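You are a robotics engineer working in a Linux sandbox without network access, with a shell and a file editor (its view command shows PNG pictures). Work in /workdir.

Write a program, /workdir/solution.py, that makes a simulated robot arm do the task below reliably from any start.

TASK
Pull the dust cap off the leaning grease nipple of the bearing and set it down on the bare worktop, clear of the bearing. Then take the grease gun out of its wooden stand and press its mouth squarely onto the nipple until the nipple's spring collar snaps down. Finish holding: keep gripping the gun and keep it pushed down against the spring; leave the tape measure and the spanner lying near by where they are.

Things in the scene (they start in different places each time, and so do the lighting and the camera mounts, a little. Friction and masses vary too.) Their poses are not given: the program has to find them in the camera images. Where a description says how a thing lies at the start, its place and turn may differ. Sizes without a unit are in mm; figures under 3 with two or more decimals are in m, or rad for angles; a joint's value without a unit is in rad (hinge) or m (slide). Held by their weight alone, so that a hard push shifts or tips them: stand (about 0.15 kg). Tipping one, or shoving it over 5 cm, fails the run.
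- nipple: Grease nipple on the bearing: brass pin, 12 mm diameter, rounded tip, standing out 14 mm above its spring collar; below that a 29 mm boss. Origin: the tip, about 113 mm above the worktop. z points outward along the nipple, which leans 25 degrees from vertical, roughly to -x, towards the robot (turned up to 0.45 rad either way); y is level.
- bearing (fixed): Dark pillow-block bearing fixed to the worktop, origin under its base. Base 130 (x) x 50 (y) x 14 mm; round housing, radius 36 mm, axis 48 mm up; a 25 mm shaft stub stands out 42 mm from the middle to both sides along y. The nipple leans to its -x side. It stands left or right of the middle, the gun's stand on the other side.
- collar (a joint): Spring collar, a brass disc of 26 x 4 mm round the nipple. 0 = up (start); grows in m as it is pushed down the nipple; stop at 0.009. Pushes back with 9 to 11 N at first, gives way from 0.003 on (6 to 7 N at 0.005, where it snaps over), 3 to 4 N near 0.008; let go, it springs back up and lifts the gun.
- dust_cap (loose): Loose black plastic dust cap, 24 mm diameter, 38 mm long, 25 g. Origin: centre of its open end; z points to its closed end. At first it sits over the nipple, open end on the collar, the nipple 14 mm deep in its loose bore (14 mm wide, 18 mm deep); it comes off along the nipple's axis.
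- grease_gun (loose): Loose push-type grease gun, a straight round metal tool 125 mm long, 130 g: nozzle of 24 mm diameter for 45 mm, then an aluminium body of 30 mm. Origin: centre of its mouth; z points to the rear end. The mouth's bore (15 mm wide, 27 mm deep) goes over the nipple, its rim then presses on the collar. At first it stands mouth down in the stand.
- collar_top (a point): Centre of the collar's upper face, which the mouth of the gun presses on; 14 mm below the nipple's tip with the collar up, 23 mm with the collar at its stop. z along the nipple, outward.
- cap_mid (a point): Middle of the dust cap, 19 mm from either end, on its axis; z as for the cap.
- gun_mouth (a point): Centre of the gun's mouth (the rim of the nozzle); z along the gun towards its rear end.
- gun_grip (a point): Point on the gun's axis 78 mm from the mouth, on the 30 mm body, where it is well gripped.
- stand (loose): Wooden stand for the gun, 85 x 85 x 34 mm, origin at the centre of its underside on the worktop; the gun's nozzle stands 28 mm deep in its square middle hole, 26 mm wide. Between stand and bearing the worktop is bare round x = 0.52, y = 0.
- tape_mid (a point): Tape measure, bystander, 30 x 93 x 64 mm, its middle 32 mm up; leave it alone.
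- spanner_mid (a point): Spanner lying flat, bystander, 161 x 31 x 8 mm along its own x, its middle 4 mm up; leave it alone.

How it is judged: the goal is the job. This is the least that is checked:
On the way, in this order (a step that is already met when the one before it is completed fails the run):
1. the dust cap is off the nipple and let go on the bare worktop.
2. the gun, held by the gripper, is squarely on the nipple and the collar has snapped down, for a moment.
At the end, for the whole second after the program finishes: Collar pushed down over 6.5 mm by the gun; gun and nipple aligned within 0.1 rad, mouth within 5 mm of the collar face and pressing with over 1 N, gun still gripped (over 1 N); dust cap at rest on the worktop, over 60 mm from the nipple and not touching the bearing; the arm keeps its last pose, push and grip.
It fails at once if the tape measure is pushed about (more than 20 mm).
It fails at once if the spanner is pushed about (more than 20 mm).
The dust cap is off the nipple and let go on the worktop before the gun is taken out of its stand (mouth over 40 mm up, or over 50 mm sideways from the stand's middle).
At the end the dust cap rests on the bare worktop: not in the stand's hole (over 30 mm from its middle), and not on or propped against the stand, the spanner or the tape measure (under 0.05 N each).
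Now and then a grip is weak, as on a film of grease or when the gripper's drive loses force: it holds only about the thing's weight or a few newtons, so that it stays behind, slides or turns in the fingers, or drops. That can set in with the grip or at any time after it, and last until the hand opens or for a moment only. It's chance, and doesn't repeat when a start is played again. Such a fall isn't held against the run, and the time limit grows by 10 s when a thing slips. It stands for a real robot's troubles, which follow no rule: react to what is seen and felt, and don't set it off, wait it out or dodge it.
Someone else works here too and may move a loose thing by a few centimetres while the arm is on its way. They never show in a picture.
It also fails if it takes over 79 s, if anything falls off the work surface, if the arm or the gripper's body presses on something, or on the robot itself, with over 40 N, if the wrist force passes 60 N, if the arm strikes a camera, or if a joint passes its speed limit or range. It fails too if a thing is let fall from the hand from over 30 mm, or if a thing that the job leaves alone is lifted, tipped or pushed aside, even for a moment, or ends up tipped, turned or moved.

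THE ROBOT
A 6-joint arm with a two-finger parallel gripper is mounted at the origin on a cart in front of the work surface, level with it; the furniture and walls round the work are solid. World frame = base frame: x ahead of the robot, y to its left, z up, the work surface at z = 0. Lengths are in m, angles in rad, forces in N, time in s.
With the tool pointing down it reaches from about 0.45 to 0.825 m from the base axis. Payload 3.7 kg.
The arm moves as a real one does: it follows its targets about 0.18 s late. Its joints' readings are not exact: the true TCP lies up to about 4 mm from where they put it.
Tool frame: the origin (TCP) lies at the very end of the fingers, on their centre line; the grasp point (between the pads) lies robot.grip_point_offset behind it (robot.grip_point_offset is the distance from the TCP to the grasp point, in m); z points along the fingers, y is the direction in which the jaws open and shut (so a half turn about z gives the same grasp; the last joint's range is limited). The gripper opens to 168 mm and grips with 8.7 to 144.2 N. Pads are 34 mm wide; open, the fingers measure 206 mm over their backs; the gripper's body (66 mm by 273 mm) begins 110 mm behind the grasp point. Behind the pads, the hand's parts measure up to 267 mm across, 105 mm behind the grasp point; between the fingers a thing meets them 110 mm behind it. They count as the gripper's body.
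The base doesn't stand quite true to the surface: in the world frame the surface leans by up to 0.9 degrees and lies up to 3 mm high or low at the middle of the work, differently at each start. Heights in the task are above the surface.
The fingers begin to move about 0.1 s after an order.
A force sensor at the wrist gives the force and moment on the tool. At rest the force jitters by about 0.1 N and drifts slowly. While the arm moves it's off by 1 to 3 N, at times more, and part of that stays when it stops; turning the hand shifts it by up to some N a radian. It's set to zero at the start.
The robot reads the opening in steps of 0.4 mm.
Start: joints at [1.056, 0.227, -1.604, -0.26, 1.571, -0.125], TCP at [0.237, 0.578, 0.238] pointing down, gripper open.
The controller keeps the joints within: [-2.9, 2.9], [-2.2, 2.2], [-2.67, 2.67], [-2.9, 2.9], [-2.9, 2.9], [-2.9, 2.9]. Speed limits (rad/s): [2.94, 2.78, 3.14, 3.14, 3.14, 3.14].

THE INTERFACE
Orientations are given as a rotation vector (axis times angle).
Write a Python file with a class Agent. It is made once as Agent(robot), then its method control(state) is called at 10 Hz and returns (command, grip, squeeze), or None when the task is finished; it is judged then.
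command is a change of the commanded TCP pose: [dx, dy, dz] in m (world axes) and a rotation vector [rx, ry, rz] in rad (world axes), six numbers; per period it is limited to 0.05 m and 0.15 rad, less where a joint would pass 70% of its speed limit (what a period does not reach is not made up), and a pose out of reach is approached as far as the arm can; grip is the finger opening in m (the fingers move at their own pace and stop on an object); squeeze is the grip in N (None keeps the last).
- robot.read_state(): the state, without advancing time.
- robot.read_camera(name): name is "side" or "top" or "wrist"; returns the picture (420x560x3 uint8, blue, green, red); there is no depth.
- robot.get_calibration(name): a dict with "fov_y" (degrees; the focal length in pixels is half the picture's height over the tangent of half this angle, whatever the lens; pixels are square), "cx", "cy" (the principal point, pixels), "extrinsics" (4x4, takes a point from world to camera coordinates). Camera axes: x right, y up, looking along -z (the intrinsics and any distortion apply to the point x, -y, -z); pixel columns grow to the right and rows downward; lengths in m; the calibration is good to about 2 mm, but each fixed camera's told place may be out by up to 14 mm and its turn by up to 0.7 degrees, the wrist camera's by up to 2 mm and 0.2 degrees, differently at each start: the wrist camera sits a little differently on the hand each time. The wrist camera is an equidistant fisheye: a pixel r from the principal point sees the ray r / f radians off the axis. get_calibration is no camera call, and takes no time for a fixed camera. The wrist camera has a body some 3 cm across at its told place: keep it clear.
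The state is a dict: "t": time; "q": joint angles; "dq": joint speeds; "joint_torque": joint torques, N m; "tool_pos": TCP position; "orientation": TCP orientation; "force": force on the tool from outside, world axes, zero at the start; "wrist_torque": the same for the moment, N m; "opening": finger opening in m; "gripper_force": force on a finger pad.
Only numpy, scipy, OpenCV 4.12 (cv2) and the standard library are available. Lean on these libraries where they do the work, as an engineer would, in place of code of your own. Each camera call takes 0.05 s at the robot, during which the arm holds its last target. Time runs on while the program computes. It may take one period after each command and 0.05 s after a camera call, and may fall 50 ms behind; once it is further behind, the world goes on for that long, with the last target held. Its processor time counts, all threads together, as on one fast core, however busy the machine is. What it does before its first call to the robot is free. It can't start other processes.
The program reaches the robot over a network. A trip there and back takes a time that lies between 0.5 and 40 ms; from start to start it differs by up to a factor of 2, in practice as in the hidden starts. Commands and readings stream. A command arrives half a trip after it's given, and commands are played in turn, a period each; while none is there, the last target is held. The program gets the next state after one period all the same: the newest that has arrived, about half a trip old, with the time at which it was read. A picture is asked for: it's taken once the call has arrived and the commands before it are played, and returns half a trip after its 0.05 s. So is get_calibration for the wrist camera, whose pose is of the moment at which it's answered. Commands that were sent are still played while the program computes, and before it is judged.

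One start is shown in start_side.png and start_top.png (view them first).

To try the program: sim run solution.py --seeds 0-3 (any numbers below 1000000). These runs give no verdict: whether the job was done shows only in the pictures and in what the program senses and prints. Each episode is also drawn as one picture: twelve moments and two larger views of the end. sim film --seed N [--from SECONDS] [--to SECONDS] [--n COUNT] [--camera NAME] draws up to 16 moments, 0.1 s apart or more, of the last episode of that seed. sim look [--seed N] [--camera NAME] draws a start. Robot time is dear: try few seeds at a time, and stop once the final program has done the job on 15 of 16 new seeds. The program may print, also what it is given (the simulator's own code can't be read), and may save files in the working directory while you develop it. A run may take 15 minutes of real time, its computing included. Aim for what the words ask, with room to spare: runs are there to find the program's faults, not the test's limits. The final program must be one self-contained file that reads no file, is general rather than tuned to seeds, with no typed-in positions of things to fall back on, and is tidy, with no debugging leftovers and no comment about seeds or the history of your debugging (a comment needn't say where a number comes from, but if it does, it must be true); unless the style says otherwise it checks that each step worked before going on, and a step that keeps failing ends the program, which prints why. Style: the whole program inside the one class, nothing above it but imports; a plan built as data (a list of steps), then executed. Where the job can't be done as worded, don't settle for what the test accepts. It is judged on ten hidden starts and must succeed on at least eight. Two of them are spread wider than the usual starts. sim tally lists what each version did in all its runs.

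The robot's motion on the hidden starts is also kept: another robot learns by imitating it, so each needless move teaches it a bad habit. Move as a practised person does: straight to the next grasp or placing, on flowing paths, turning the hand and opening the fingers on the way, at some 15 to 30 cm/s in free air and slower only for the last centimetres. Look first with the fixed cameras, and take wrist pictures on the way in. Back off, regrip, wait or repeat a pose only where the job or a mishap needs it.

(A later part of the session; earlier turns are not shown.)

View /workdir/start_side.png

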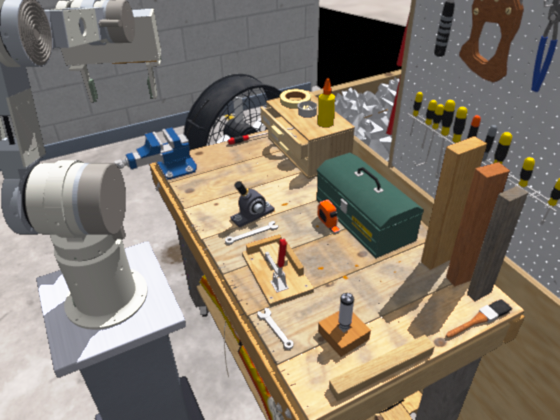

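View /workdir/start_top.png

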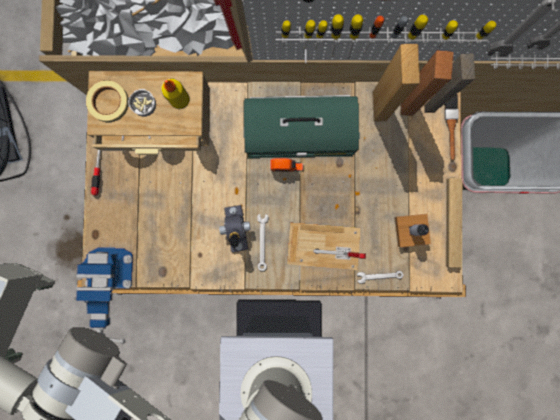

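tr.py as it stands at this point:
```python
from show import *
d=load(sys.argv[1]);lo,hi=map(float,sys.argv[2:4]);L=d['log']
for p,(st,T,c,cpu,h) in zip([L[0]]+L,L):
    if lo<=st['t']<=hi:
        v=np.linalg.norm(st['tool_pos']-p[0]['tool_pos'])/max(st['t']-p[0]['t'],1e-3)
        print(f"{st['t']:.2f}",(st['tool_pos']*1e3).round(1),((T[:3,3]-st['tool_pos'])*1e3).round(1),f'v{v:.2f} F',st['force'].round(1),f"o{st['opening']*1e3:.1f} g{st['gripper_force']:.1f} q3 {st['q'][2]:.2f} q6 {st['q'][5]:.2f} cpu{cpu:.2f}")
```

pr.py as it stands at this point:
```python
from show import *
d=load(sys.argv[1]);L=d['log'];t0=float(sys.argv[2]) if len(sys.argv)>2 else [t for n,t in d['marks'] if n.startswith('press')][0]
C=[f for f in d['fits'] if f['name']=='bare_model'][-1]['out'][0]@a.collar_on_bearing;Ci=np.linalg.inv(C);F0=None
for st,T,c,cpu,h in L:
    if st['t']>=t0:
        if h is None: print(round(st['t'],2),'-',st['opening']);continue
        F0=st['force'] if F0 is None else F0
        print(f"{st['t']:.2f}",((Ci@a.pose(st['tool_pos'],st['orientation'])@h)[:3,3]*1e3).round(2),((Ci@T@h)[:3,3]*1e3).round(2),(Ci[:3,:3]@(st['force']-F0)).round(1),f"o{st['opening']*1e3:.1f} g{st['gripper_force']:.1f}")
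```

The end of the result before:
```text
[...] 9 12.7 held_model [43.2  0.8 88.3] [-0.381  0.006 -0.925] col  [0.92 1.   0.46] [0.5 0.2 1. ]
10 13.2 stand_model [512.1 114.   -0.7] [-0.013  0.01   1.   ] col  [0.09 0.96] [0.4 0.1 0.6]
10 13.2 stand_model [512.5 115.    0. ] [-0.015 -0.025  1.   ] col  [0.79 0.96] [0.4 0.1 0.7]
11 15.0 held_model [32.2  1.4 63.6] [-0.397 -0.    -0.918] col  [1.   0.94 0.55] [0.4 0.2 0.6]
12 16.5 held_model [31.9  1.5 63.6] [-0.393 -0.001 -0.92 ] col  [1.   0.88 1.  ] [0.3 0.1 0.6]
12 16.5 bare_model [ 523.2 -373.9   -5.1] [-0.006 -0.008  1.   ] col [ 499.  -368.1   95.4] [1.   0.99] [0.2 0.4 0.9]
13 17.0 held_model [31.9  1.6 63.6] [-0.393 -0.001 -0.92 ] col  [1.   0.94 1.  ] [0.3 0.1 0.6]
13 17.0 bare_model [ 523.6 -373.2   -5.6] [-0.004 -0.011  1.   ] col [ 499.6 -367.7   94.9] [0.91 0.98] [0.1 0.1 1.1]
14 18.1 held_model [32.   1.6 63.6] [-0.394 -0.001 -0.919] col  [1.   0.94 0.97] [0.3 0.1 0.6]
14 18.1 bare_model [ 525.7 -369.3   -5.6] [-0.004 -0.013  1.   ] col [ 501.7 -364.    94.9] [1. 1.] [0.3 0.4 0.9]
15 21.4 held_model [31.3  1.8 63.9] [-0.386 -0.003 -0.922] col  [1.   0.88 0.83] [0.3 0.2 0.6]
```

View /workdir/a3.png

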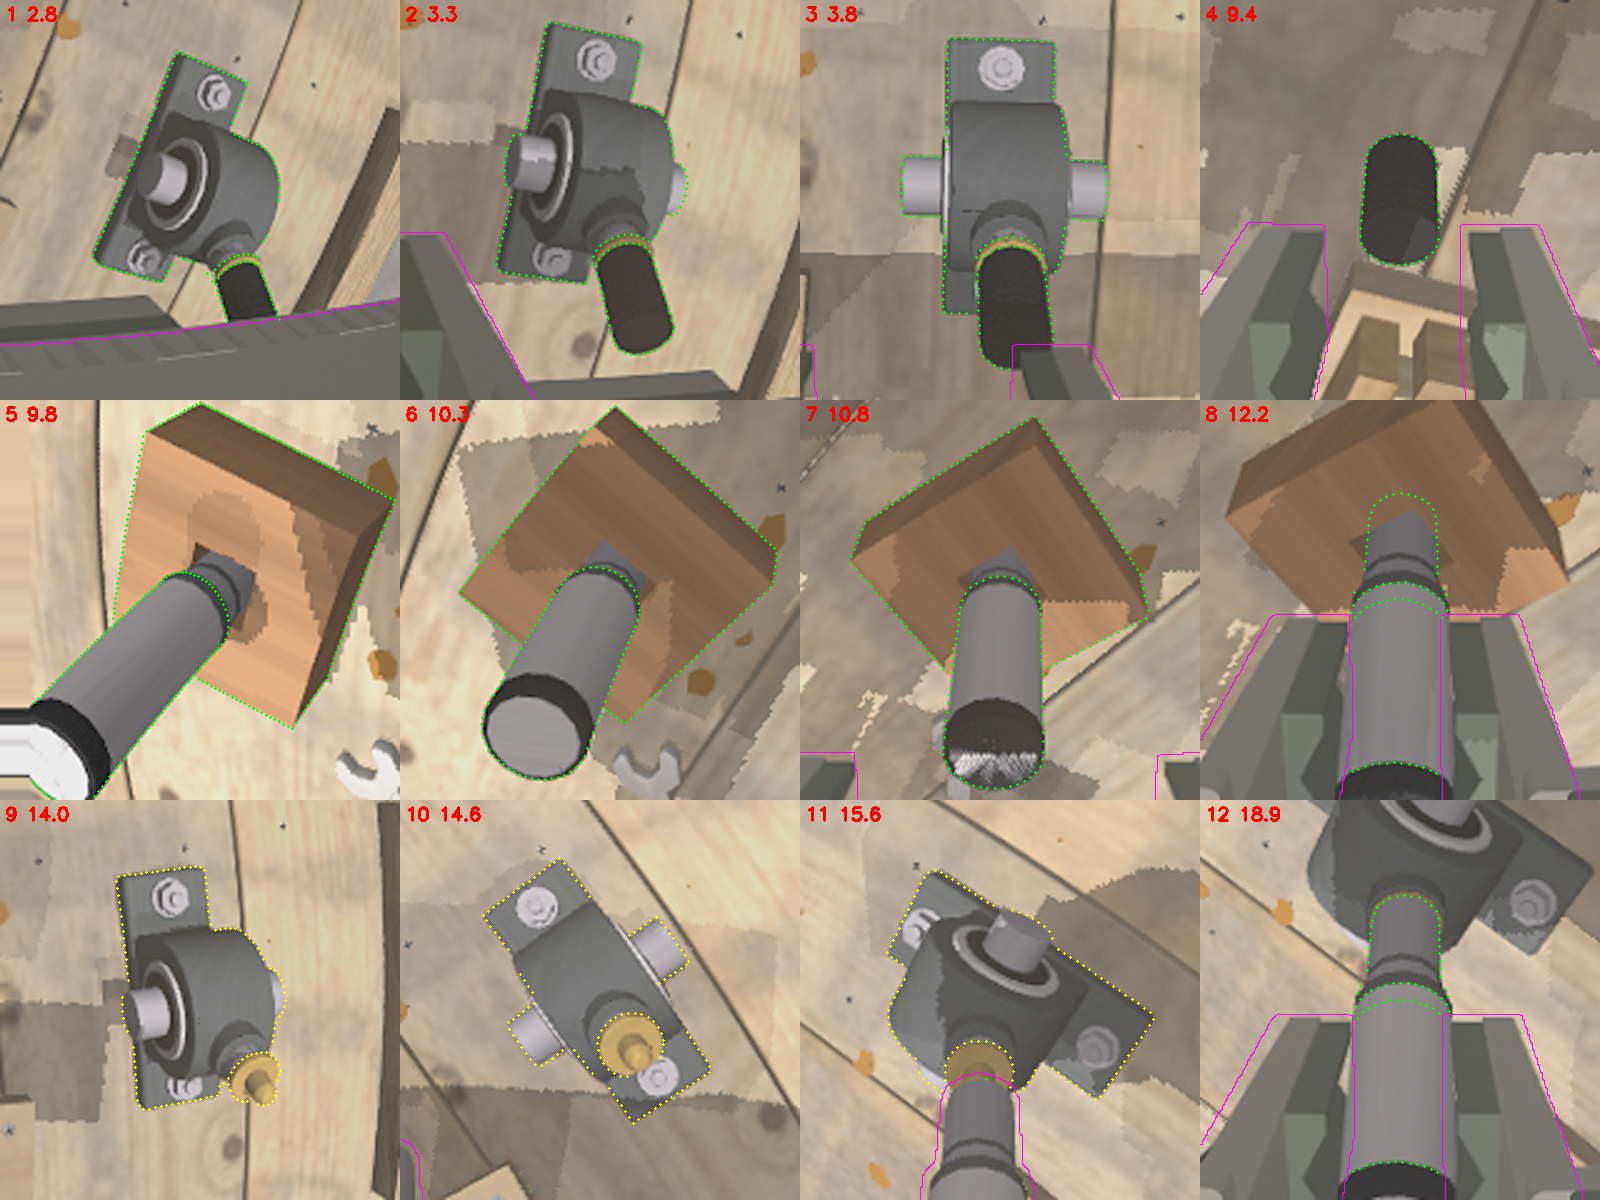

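```bash
cd /workdir; python3 tr.py 5 11.4 15.1; python3 pr.py 5; python3 pr.py 3 | tail -22; for k in 3 4 5; do python3 tr.py $k 0 30 | awk '{print $(NF-5)}' | uniq -c | tr '\n' ' ' | tr -s ' '; echo; done
```

View /workdir/a5.png

```text
11.47 [505.3 116.1  78.3] [ 0.7  0.3 -6.5] v0.08 F [-0.2 -0.6 -0.9] o48.6 g0.0 q3 -1.62 q6 0.07 cpu0.00
11.57 [505.7 116.2  74.6] [ 0.2  0.2 -2.8] v0.04 F [-0.6 -0.6 -0.9] o48.2 g0.0 q3 -1.62 q6 0.07 cpu0.00
11.67 [506.2 116.3  73.5] [-0.3  0.  -1.8] v0.01 F [-0.3 -0.5 -0.4] o47.9 g0.0 q3 -1.63 q6 0.07 cpu0.00
11.77 [506.6 116.5  73.4] [-0.6 -0.2 -1.7] v0.00 F [-0.2 -0.4  0.3] o41.5 g0.0 q3 -1.63 q6 0.07 cpu0.00
11.87 [506.6 116.7  73.3] [-0.7 -0.3 -1.6] v0.00 F [-0.8 -0.9  3.6] o29.2 g80.1 q3 -1.63 q6 0.07 cpu0.00
11.97 [506.7 116.7  73.3] [-0.7 -0.3 -0.1] v0.00 F [-1.3 -1.2  5.4] o29.2 g79.9 q3 -1.63 q6 0.07 cpu0.03
12.07 [506.6 116.7  73.1] [-0.6 -0.3  4.9] v0.00 F [ 0.2 -0.7  0.6] o29.5 g25.1 q3 -1.63 q6 0.07 cpu0.00
12.17 [506.3 116.7  73. ] [-0.4 -0.3 14.5] v0.00 F [ 0.8 -0.2  0.2] o29.9 g2.8 q3 -1.63 q6 0.07 cpu0.00
12.27 [504.6 116.6  73.9] [ 1.3 -0.2 27.9] v0.02 F [-0.2 -1.  -1.7] o29.9 g2.6 q3 -1.62 q6 0.07 cpu0.00
12.37 [504.6 116.6  79.8] [ 1.3 -0.2 22. ] v0.06 F [-0.9  0.5 -1.8] o29.9 g2.6 q3 -1.62 q6 0.07 cpu0.21
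12.74 [506.4 116.8 102.8] [-0.5 -0.4 -1. ] v0.06 F [-0.4 -0.3  0.3] o29.9 g2.6 q3 -1.58 q6 0.07 cpu0.23
13.12 [506.1 116.8 102.6] [-0.2 -0.4 -0.8] v0.00 F [-0.5 -0.2 -0.1] o29.9 g2.6 q3 -1.58 q6 0.07 cpu0.00
13.22 [506.1 116.8 102.7] [ 0.2 -2.3 -0.5] v0.00 F [-0.7 -0.7  0. ] o36.3 g0.0 q3 -1.58 q6 0.07 cpu0.09
13.41 [506.1 116.9 102.7] [ 0.3 -3.3 -2.5] v0.00 F [-0.7 -0.6 -0.2] o47.9 g0.0 q3 -1.58 q6 0.07 cpu0.00
13.51 [506.3 117.4 102.7] [ 0.3 -4.2 -7. ] v0.00 F [-0.4  0.6  0.4] o47.9 g0.0 q3 -1.58 q6 0.06 cpu0.00
13.61 [506.6 115.4 102. ] [ -0.   -2.3 -12.7] v0.02 F [-0.5 -1.3  0.3] o47.9 g0.0 q3 -1.59 q6 0.05 cpu0.00
13.71 [507.2 113.8 100.2] [ -0.6  -0.7 -17.6] v0.03 F [-0.9 -1.4  0.2] o47.9 g0.0 q3 -1.59 q6 0.04 cpu0.00
13.81 [507.6 113.2  96.2] [ -1.   -0.1 -18.8] v0.04 F [-0.2 -1.2  1. ] o47.9 g0.0 q3 -1.60 q6 0.03 cpu0.00
13.91 [507.1 113.4  89.8] [ -0.6  -0.3 -15.2] v0.06 F [-0.4 -0.4  0.2] o47.9 g0.0 q3 -1.61 q6 0.03 cpu0.00
14.01 [506.5 113.6  83.1] [ 0.1 -0.5 -9.5] v0.07 F [-1.2 -1.4 -0.5] o47.9 g0.0 q3 -1.62 q6 0.03 cpu0.00
14.11 [506.2 113.6  78.3] [ 0.3 -0.5 -4.8] v0.05 F [ 0.4 -0.7 -0.4] o47.9 g0.0 q3 -1.63 q6 0.03 cpu0.00
14.21 [506.4 113.7  75.8] [ 0.2 -0.5 -2.3] v0.02 F [-0.5 -0.5 -0.5] o47.9 g0.0 q3 -1.63 q6 0.03 cpu0.00
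14.31 [506.7 113.7  75. ] [-0.1 -0.5 -1.5] v0.01 F [-0.1 -0.1 -0.4] o47.9 g0.0 q3 -1.63 q6 0.03 cpu0.00
14.41 [507.  113.7  74.9] [-0.4 -0.6 -1.4] v0.00 F [-0.1 -0.5  0.1] o41.5 g0.0 q3 -1.63 q6 0.03 cpu0.00
14.51 [507.  113.8  74.9] [-0.5 -0.7 -1.4] v0.00 F [-0.2 -0.1  0.4] o29.2 g80.2 q3 -1.63 q6 0.03 cpu0.00
14.61 [507.1 113.8  74.8] [-0.5 -0.7  0.2] v0.00 F [-0.7  0.2  3.3] o28.8 g80.0 q3 -1.63 q6 0.03 cpu0.03
14.71 [507.1 113.8  74.8] [-0.5 -0.7  5. ] v0.00 F [-0.8  0.8  4.3] o28.8 g80.0 q3 -1.63 q6 0.03 cpu0.00
14.81 [507.  113.8  74.8] [-0.4 -0.7 14.5] v0.00 F [1.2 0.9 4.6] o28.8 g80.0 q3 -1.63 q6 0.03 cpu0.00
14.91 [505.3 113.6  75.8] [ 1.3 -0.5 27.8] v0.02 F [-0.9 -0.3 -2.8] o28.8 g80.0 q3 -1.63 q6 0.03 cpu0.00
15.01 [505.1 113.6  81.5] [ 1.5 -0.4 40.2] v0.06 F [-1.1 -0.9 -2.4] o28.8 g80.0 q3 -1.62 q6 0.03 cpu0.02
18.06 [-0.17 -3.1  22.55] [-0.47 -2.06 20.4 ] [0. 0. 0.] o28.8 g80.0
18.24 [ 0.2  -3.59 21.85] [ 0.  -0.  20.4] [0.3 0.6 0.5] o28.8 g80.0
18.34 [ 0.16 -3.14 21.66] [-0.02  0.47 19.  ] [0.2 0.1 0.1] o28.8 g80.0
18.44 [ 0.21 -1.55 21.22] [-0.05  0.7  17.6 ] [-0.2  0.3  0.8] o28.8 g80.0
18.54 [ 0.55 -0.06 20.75] [-0.14  0.71 16.2 ] [-0.5  0.4 -0.1] o28.8 g80.0
18.64 [ 0.96  0.59 19.95] [-0.28  0.62 14.8 ] [-0.2  0.4  0.4] o28.8 g80.0
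18.74 [ 0.7   0.91 18.46] [-0.39  0.49 13.4 ] [-0.2  0.9  0. ] o28.8 g80.0
18.84 [ 0.33  1.01 16.83] [-0.44  0.34 12.  ] [ 0.1  0.5 -0.2] o28.8 g80.0
18.94 [ 0.16  0.93 15.37] [-0.46  0.2  10.6 ] [-0.4  0.6  0.1] o28.8 g80.0
19.04 [ 0.11  0.79 14.01] [-0.48  0.08  9.2 ] [-0.5 -0.   0.1] o28.8 g80.0
19.14 [ 0.1   0.65 12.64] [-0.49 -0.02  7.8 ] [-0.3 -0.  -0.1] o28.8 g80.0
19.24 [ 0.07  0.53 11.24] [-0.5 -0.1  6.4] [-0.2 -0.2  0.5] o28.8 g80.0
19.34 [0.06 0.43 9.84] [-0.51 -0.16  5.  ] [-0.1 -0.1  0.1] o28.8 g80.0
19.44 [0.04 0.34 8.44] [-0.52 -0.21  3.6 ] [-0.1  0.2 -0.4] o28.8 g80.0
19.54 [0.04 0.27 7.04] [-0.52 -0.25  2.2 ] [-0.5  0.3 -0. ] o28.8 g80.0
19.64 [0.04 0.2  5.65] [-0.53 -0.28  0.8 ] [-0.4 -0.1  0. ] o28.8 g80.0
19.74 [0.02 0.15 4.25] [-0.53 -0.31 -0.6 ] [-0.4 -0.   0.1] o28.8 g80.0
19.84 [0.02 0.11 2.85] [-0.54 -0.32 -2.  ] [-0.2 -0.4  0.2] o28.8 g80.0
19.94 [0.01 0.09 1.44] [-0.54 -0.34 -3.4 ] [-0.3  0.6 -0.3] o28.8 g80.0
20.04 [0.01 0.06 0.05] [-0.54 -0.35 -4.8 ] [-0.5  0.1  0. ] o28.8 g80.0
20.14 [ 0.01  0.04 -1.35] [-0.54 -0.35 -6.2 ] [-0.2  0.2  0. ] o28.8 g80.0
20.24 [ 0.    0.03 -2.75] [-0.54 -0.36 -7.6 ] [-0.4  0.2 -0.2] o28.8 g80.0
20.34 [ 0.27 -0.2  -3.91] [-0.58 -0.33 -9.  ] [-2.3  0.7 11.2] o28.8 g80.0
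20.44 [ 0.42 -0.33 -5.1 ] [ -0.64  -0.28 -10.4 ] [-2.7  1.7 11.4] o28.8 g80.0
20.54 [ 0.38 -0.28 -6.53] [ -0.7   -0.23 -11.8 ] [-2.4  1.1  9.1] o28.8 g80.0
20.64 [ 0.34 -0.24 -7.98] [ -0.75  -0.2  -12.91] [-1.8  1.   7.8] o28.8 g80.0
20.74 [ 0.28 -0.18 -9.43] [ -0.8   -0.17 -13.21] [-1.   0.3  6.2] o28.8 g80.0
20.84 [  0.21  -0.08 -10.81] [ -0.83  -0.16 -13.51] [-0.1 -0.8  4.3] o28.8 g80.0
20.94 [ -0.05   0.14 -11.86] [ -0.82  -0.18 -13.81] [ 0.  -0.5  3.4] o28.8 g80.0
21.04 [ -0.02   0.11 -12.27] [ -0.82  -0.2  -13.86] [-1.8  0.8 11.5] o28.8 g80.0
21.14 [  0.1   -0.03 -12.34] [ -0.83  -0.19 -13.87] [-3.7  1.5 15.8] o28.8 g80.0
21.24 [  0.23  -0.17 -12.38] [ -0.84  -0.19 -13.82] [-4.9  1.5 20.1] o28.8 g80.0
21.34 [  0.28  -0.23 -12.4 ] [ -0.86  -0.19 -13.76] [-5.3  1.5 21.1] o28.8 g80.0
21.44 [ -0.22   0.32 -12.37] [ -1.37   0.37 -13.73] [-5.3  1.3 20.6] o28.8 g80.0
16.81 [0.14 0.31 8.88] [-0.61 -0.13  4.19] [-0.4 -0.1  0.3] o28.8 g79.9
16.91 [0.1  0.26 7.47] [-0.62 -0.17  2.79] [-0.6 -0.3  0.3] o28.8 g79.9
17.01 [0.07 0.2  6.07] [-0.64 -0.2   1.39] [-0.4 -0.   0.2] o28.8 g79.9
17.11 [0.05 0.16 4.67] [-0.64 -0.23 -0.01] [-0.7  0.1  0.3] o28.8 g79.9
17.21 [0.03 0.13 3.27] [-0.65 -0.25 -1.41] [-0.3 -0.1  0.4] o28.8 g79.9
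17.31 [0.02 0.1  1.87] [-0.65 -0.26 -2.81] [-0.7  0.2  0.4] o28.8 g79.9
17.41 [0.01 0.07 0.47] [-0.65 -0.27 -4.21] [-0.3 -0.1 -0. ] o28.8 g79.9
17.51 [ 0.    0.05 -0.93] [-0.65 -0.28 -5.61] [0.1 0.5 0. ] o28.8 g79.9
17.61 [ 0.    0.04 -2.33] [-0.65 -0.29 -7.01] [0.  0.2 0.2] o28.8 g79.9
17.71 [ 0.18 -0.26 -3.51] [-0.68 -0.25 -8.41] [-1.9  2.3 10.6] o28.8 g79.9
17.81 [ 0.2  -0.37 -4.67] [-0.71 -0.19 -9.81] [-1.6  2.8 11.4] o28.8 g80.0
17.91 [ 0.17 -0.35 -6.07] [ -0.74  -0.14 -11.21] [-1.9  3.   9.8] o28.8 g79.9
18.01 [ 0.13 -0.29 -7.53] [ -0.75  -0.09 -12.51] [-1.3  1.5  8. ] o28.8 g79.9
18.11 [ 0.09 -0.22 -9.  ] [ -0.77  -0.06 -12.81] [-0.4  1.1  6. ] o28.8 g79.9
18.21 [  0.04  -0.1  -10.44] [ -0.77  -0.05 -13.11] [-0.9 -0.5  4.4] o28.8 g79.9
18.31 [ -0.02   0.03 -11.49] [ -0.77  -0.05 -13.41] [-0.5 -1.   2.8] o28.8 g79.9
18.41 [ -0.03   0.11 -12.01] [ -0.77  -0.07 -13.71] [-0.1 -1.2  3.3] o28.8 g79.9
18.51 [  0.11  -0.08 -12.13] [ -0.78  -0.06 -13.78] [-1.3  0.2 10.2] o28.8 g79.9
18.61 [  0.2   -0.25 -12.2 ] [ -0.81  -0.02 -13.79] [-2.7  1.4 15.7] o28.8 g79.9
18.71 [  0.27  -0.37 -12.24] [ -0.85   0.04 -13.77] [-3.4  2.4 19. ] o28.8 g80.0
18.81 [  0.28  -0.41 -12.26] [ -0.89   0.1  -13.72] [-3.6  2.6 20.4] o28.8 g80.0
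18.91 [ -0.09   0.11 -12.22] [ -1.27   0.64 -13.66] [-3.6  2.8 21.9] o28.8 g80.0
 46 g0.0 38 g20.0 27 g0.0 1 g80.0 57 g79.9 1 g80.0 8 g79.9 3 g80.0 
 28 g0.0 1 g20.5 1 g20.4 1 g4.8 1 g1.4 1 g1.3 34 g20.0 29 g0.0 1 g80.2 67 g80.0 
 47 g0.0 7 g19.9 30 g19.8 1 g19.9 2 g20.0 12 g0.0 2 g0.2 11 g0.0 1 g80.1 1 g79.9 1 g25.1 1 g2.8 4 g2.6 12 g0.0 1 g80.2 66 g80.0
```

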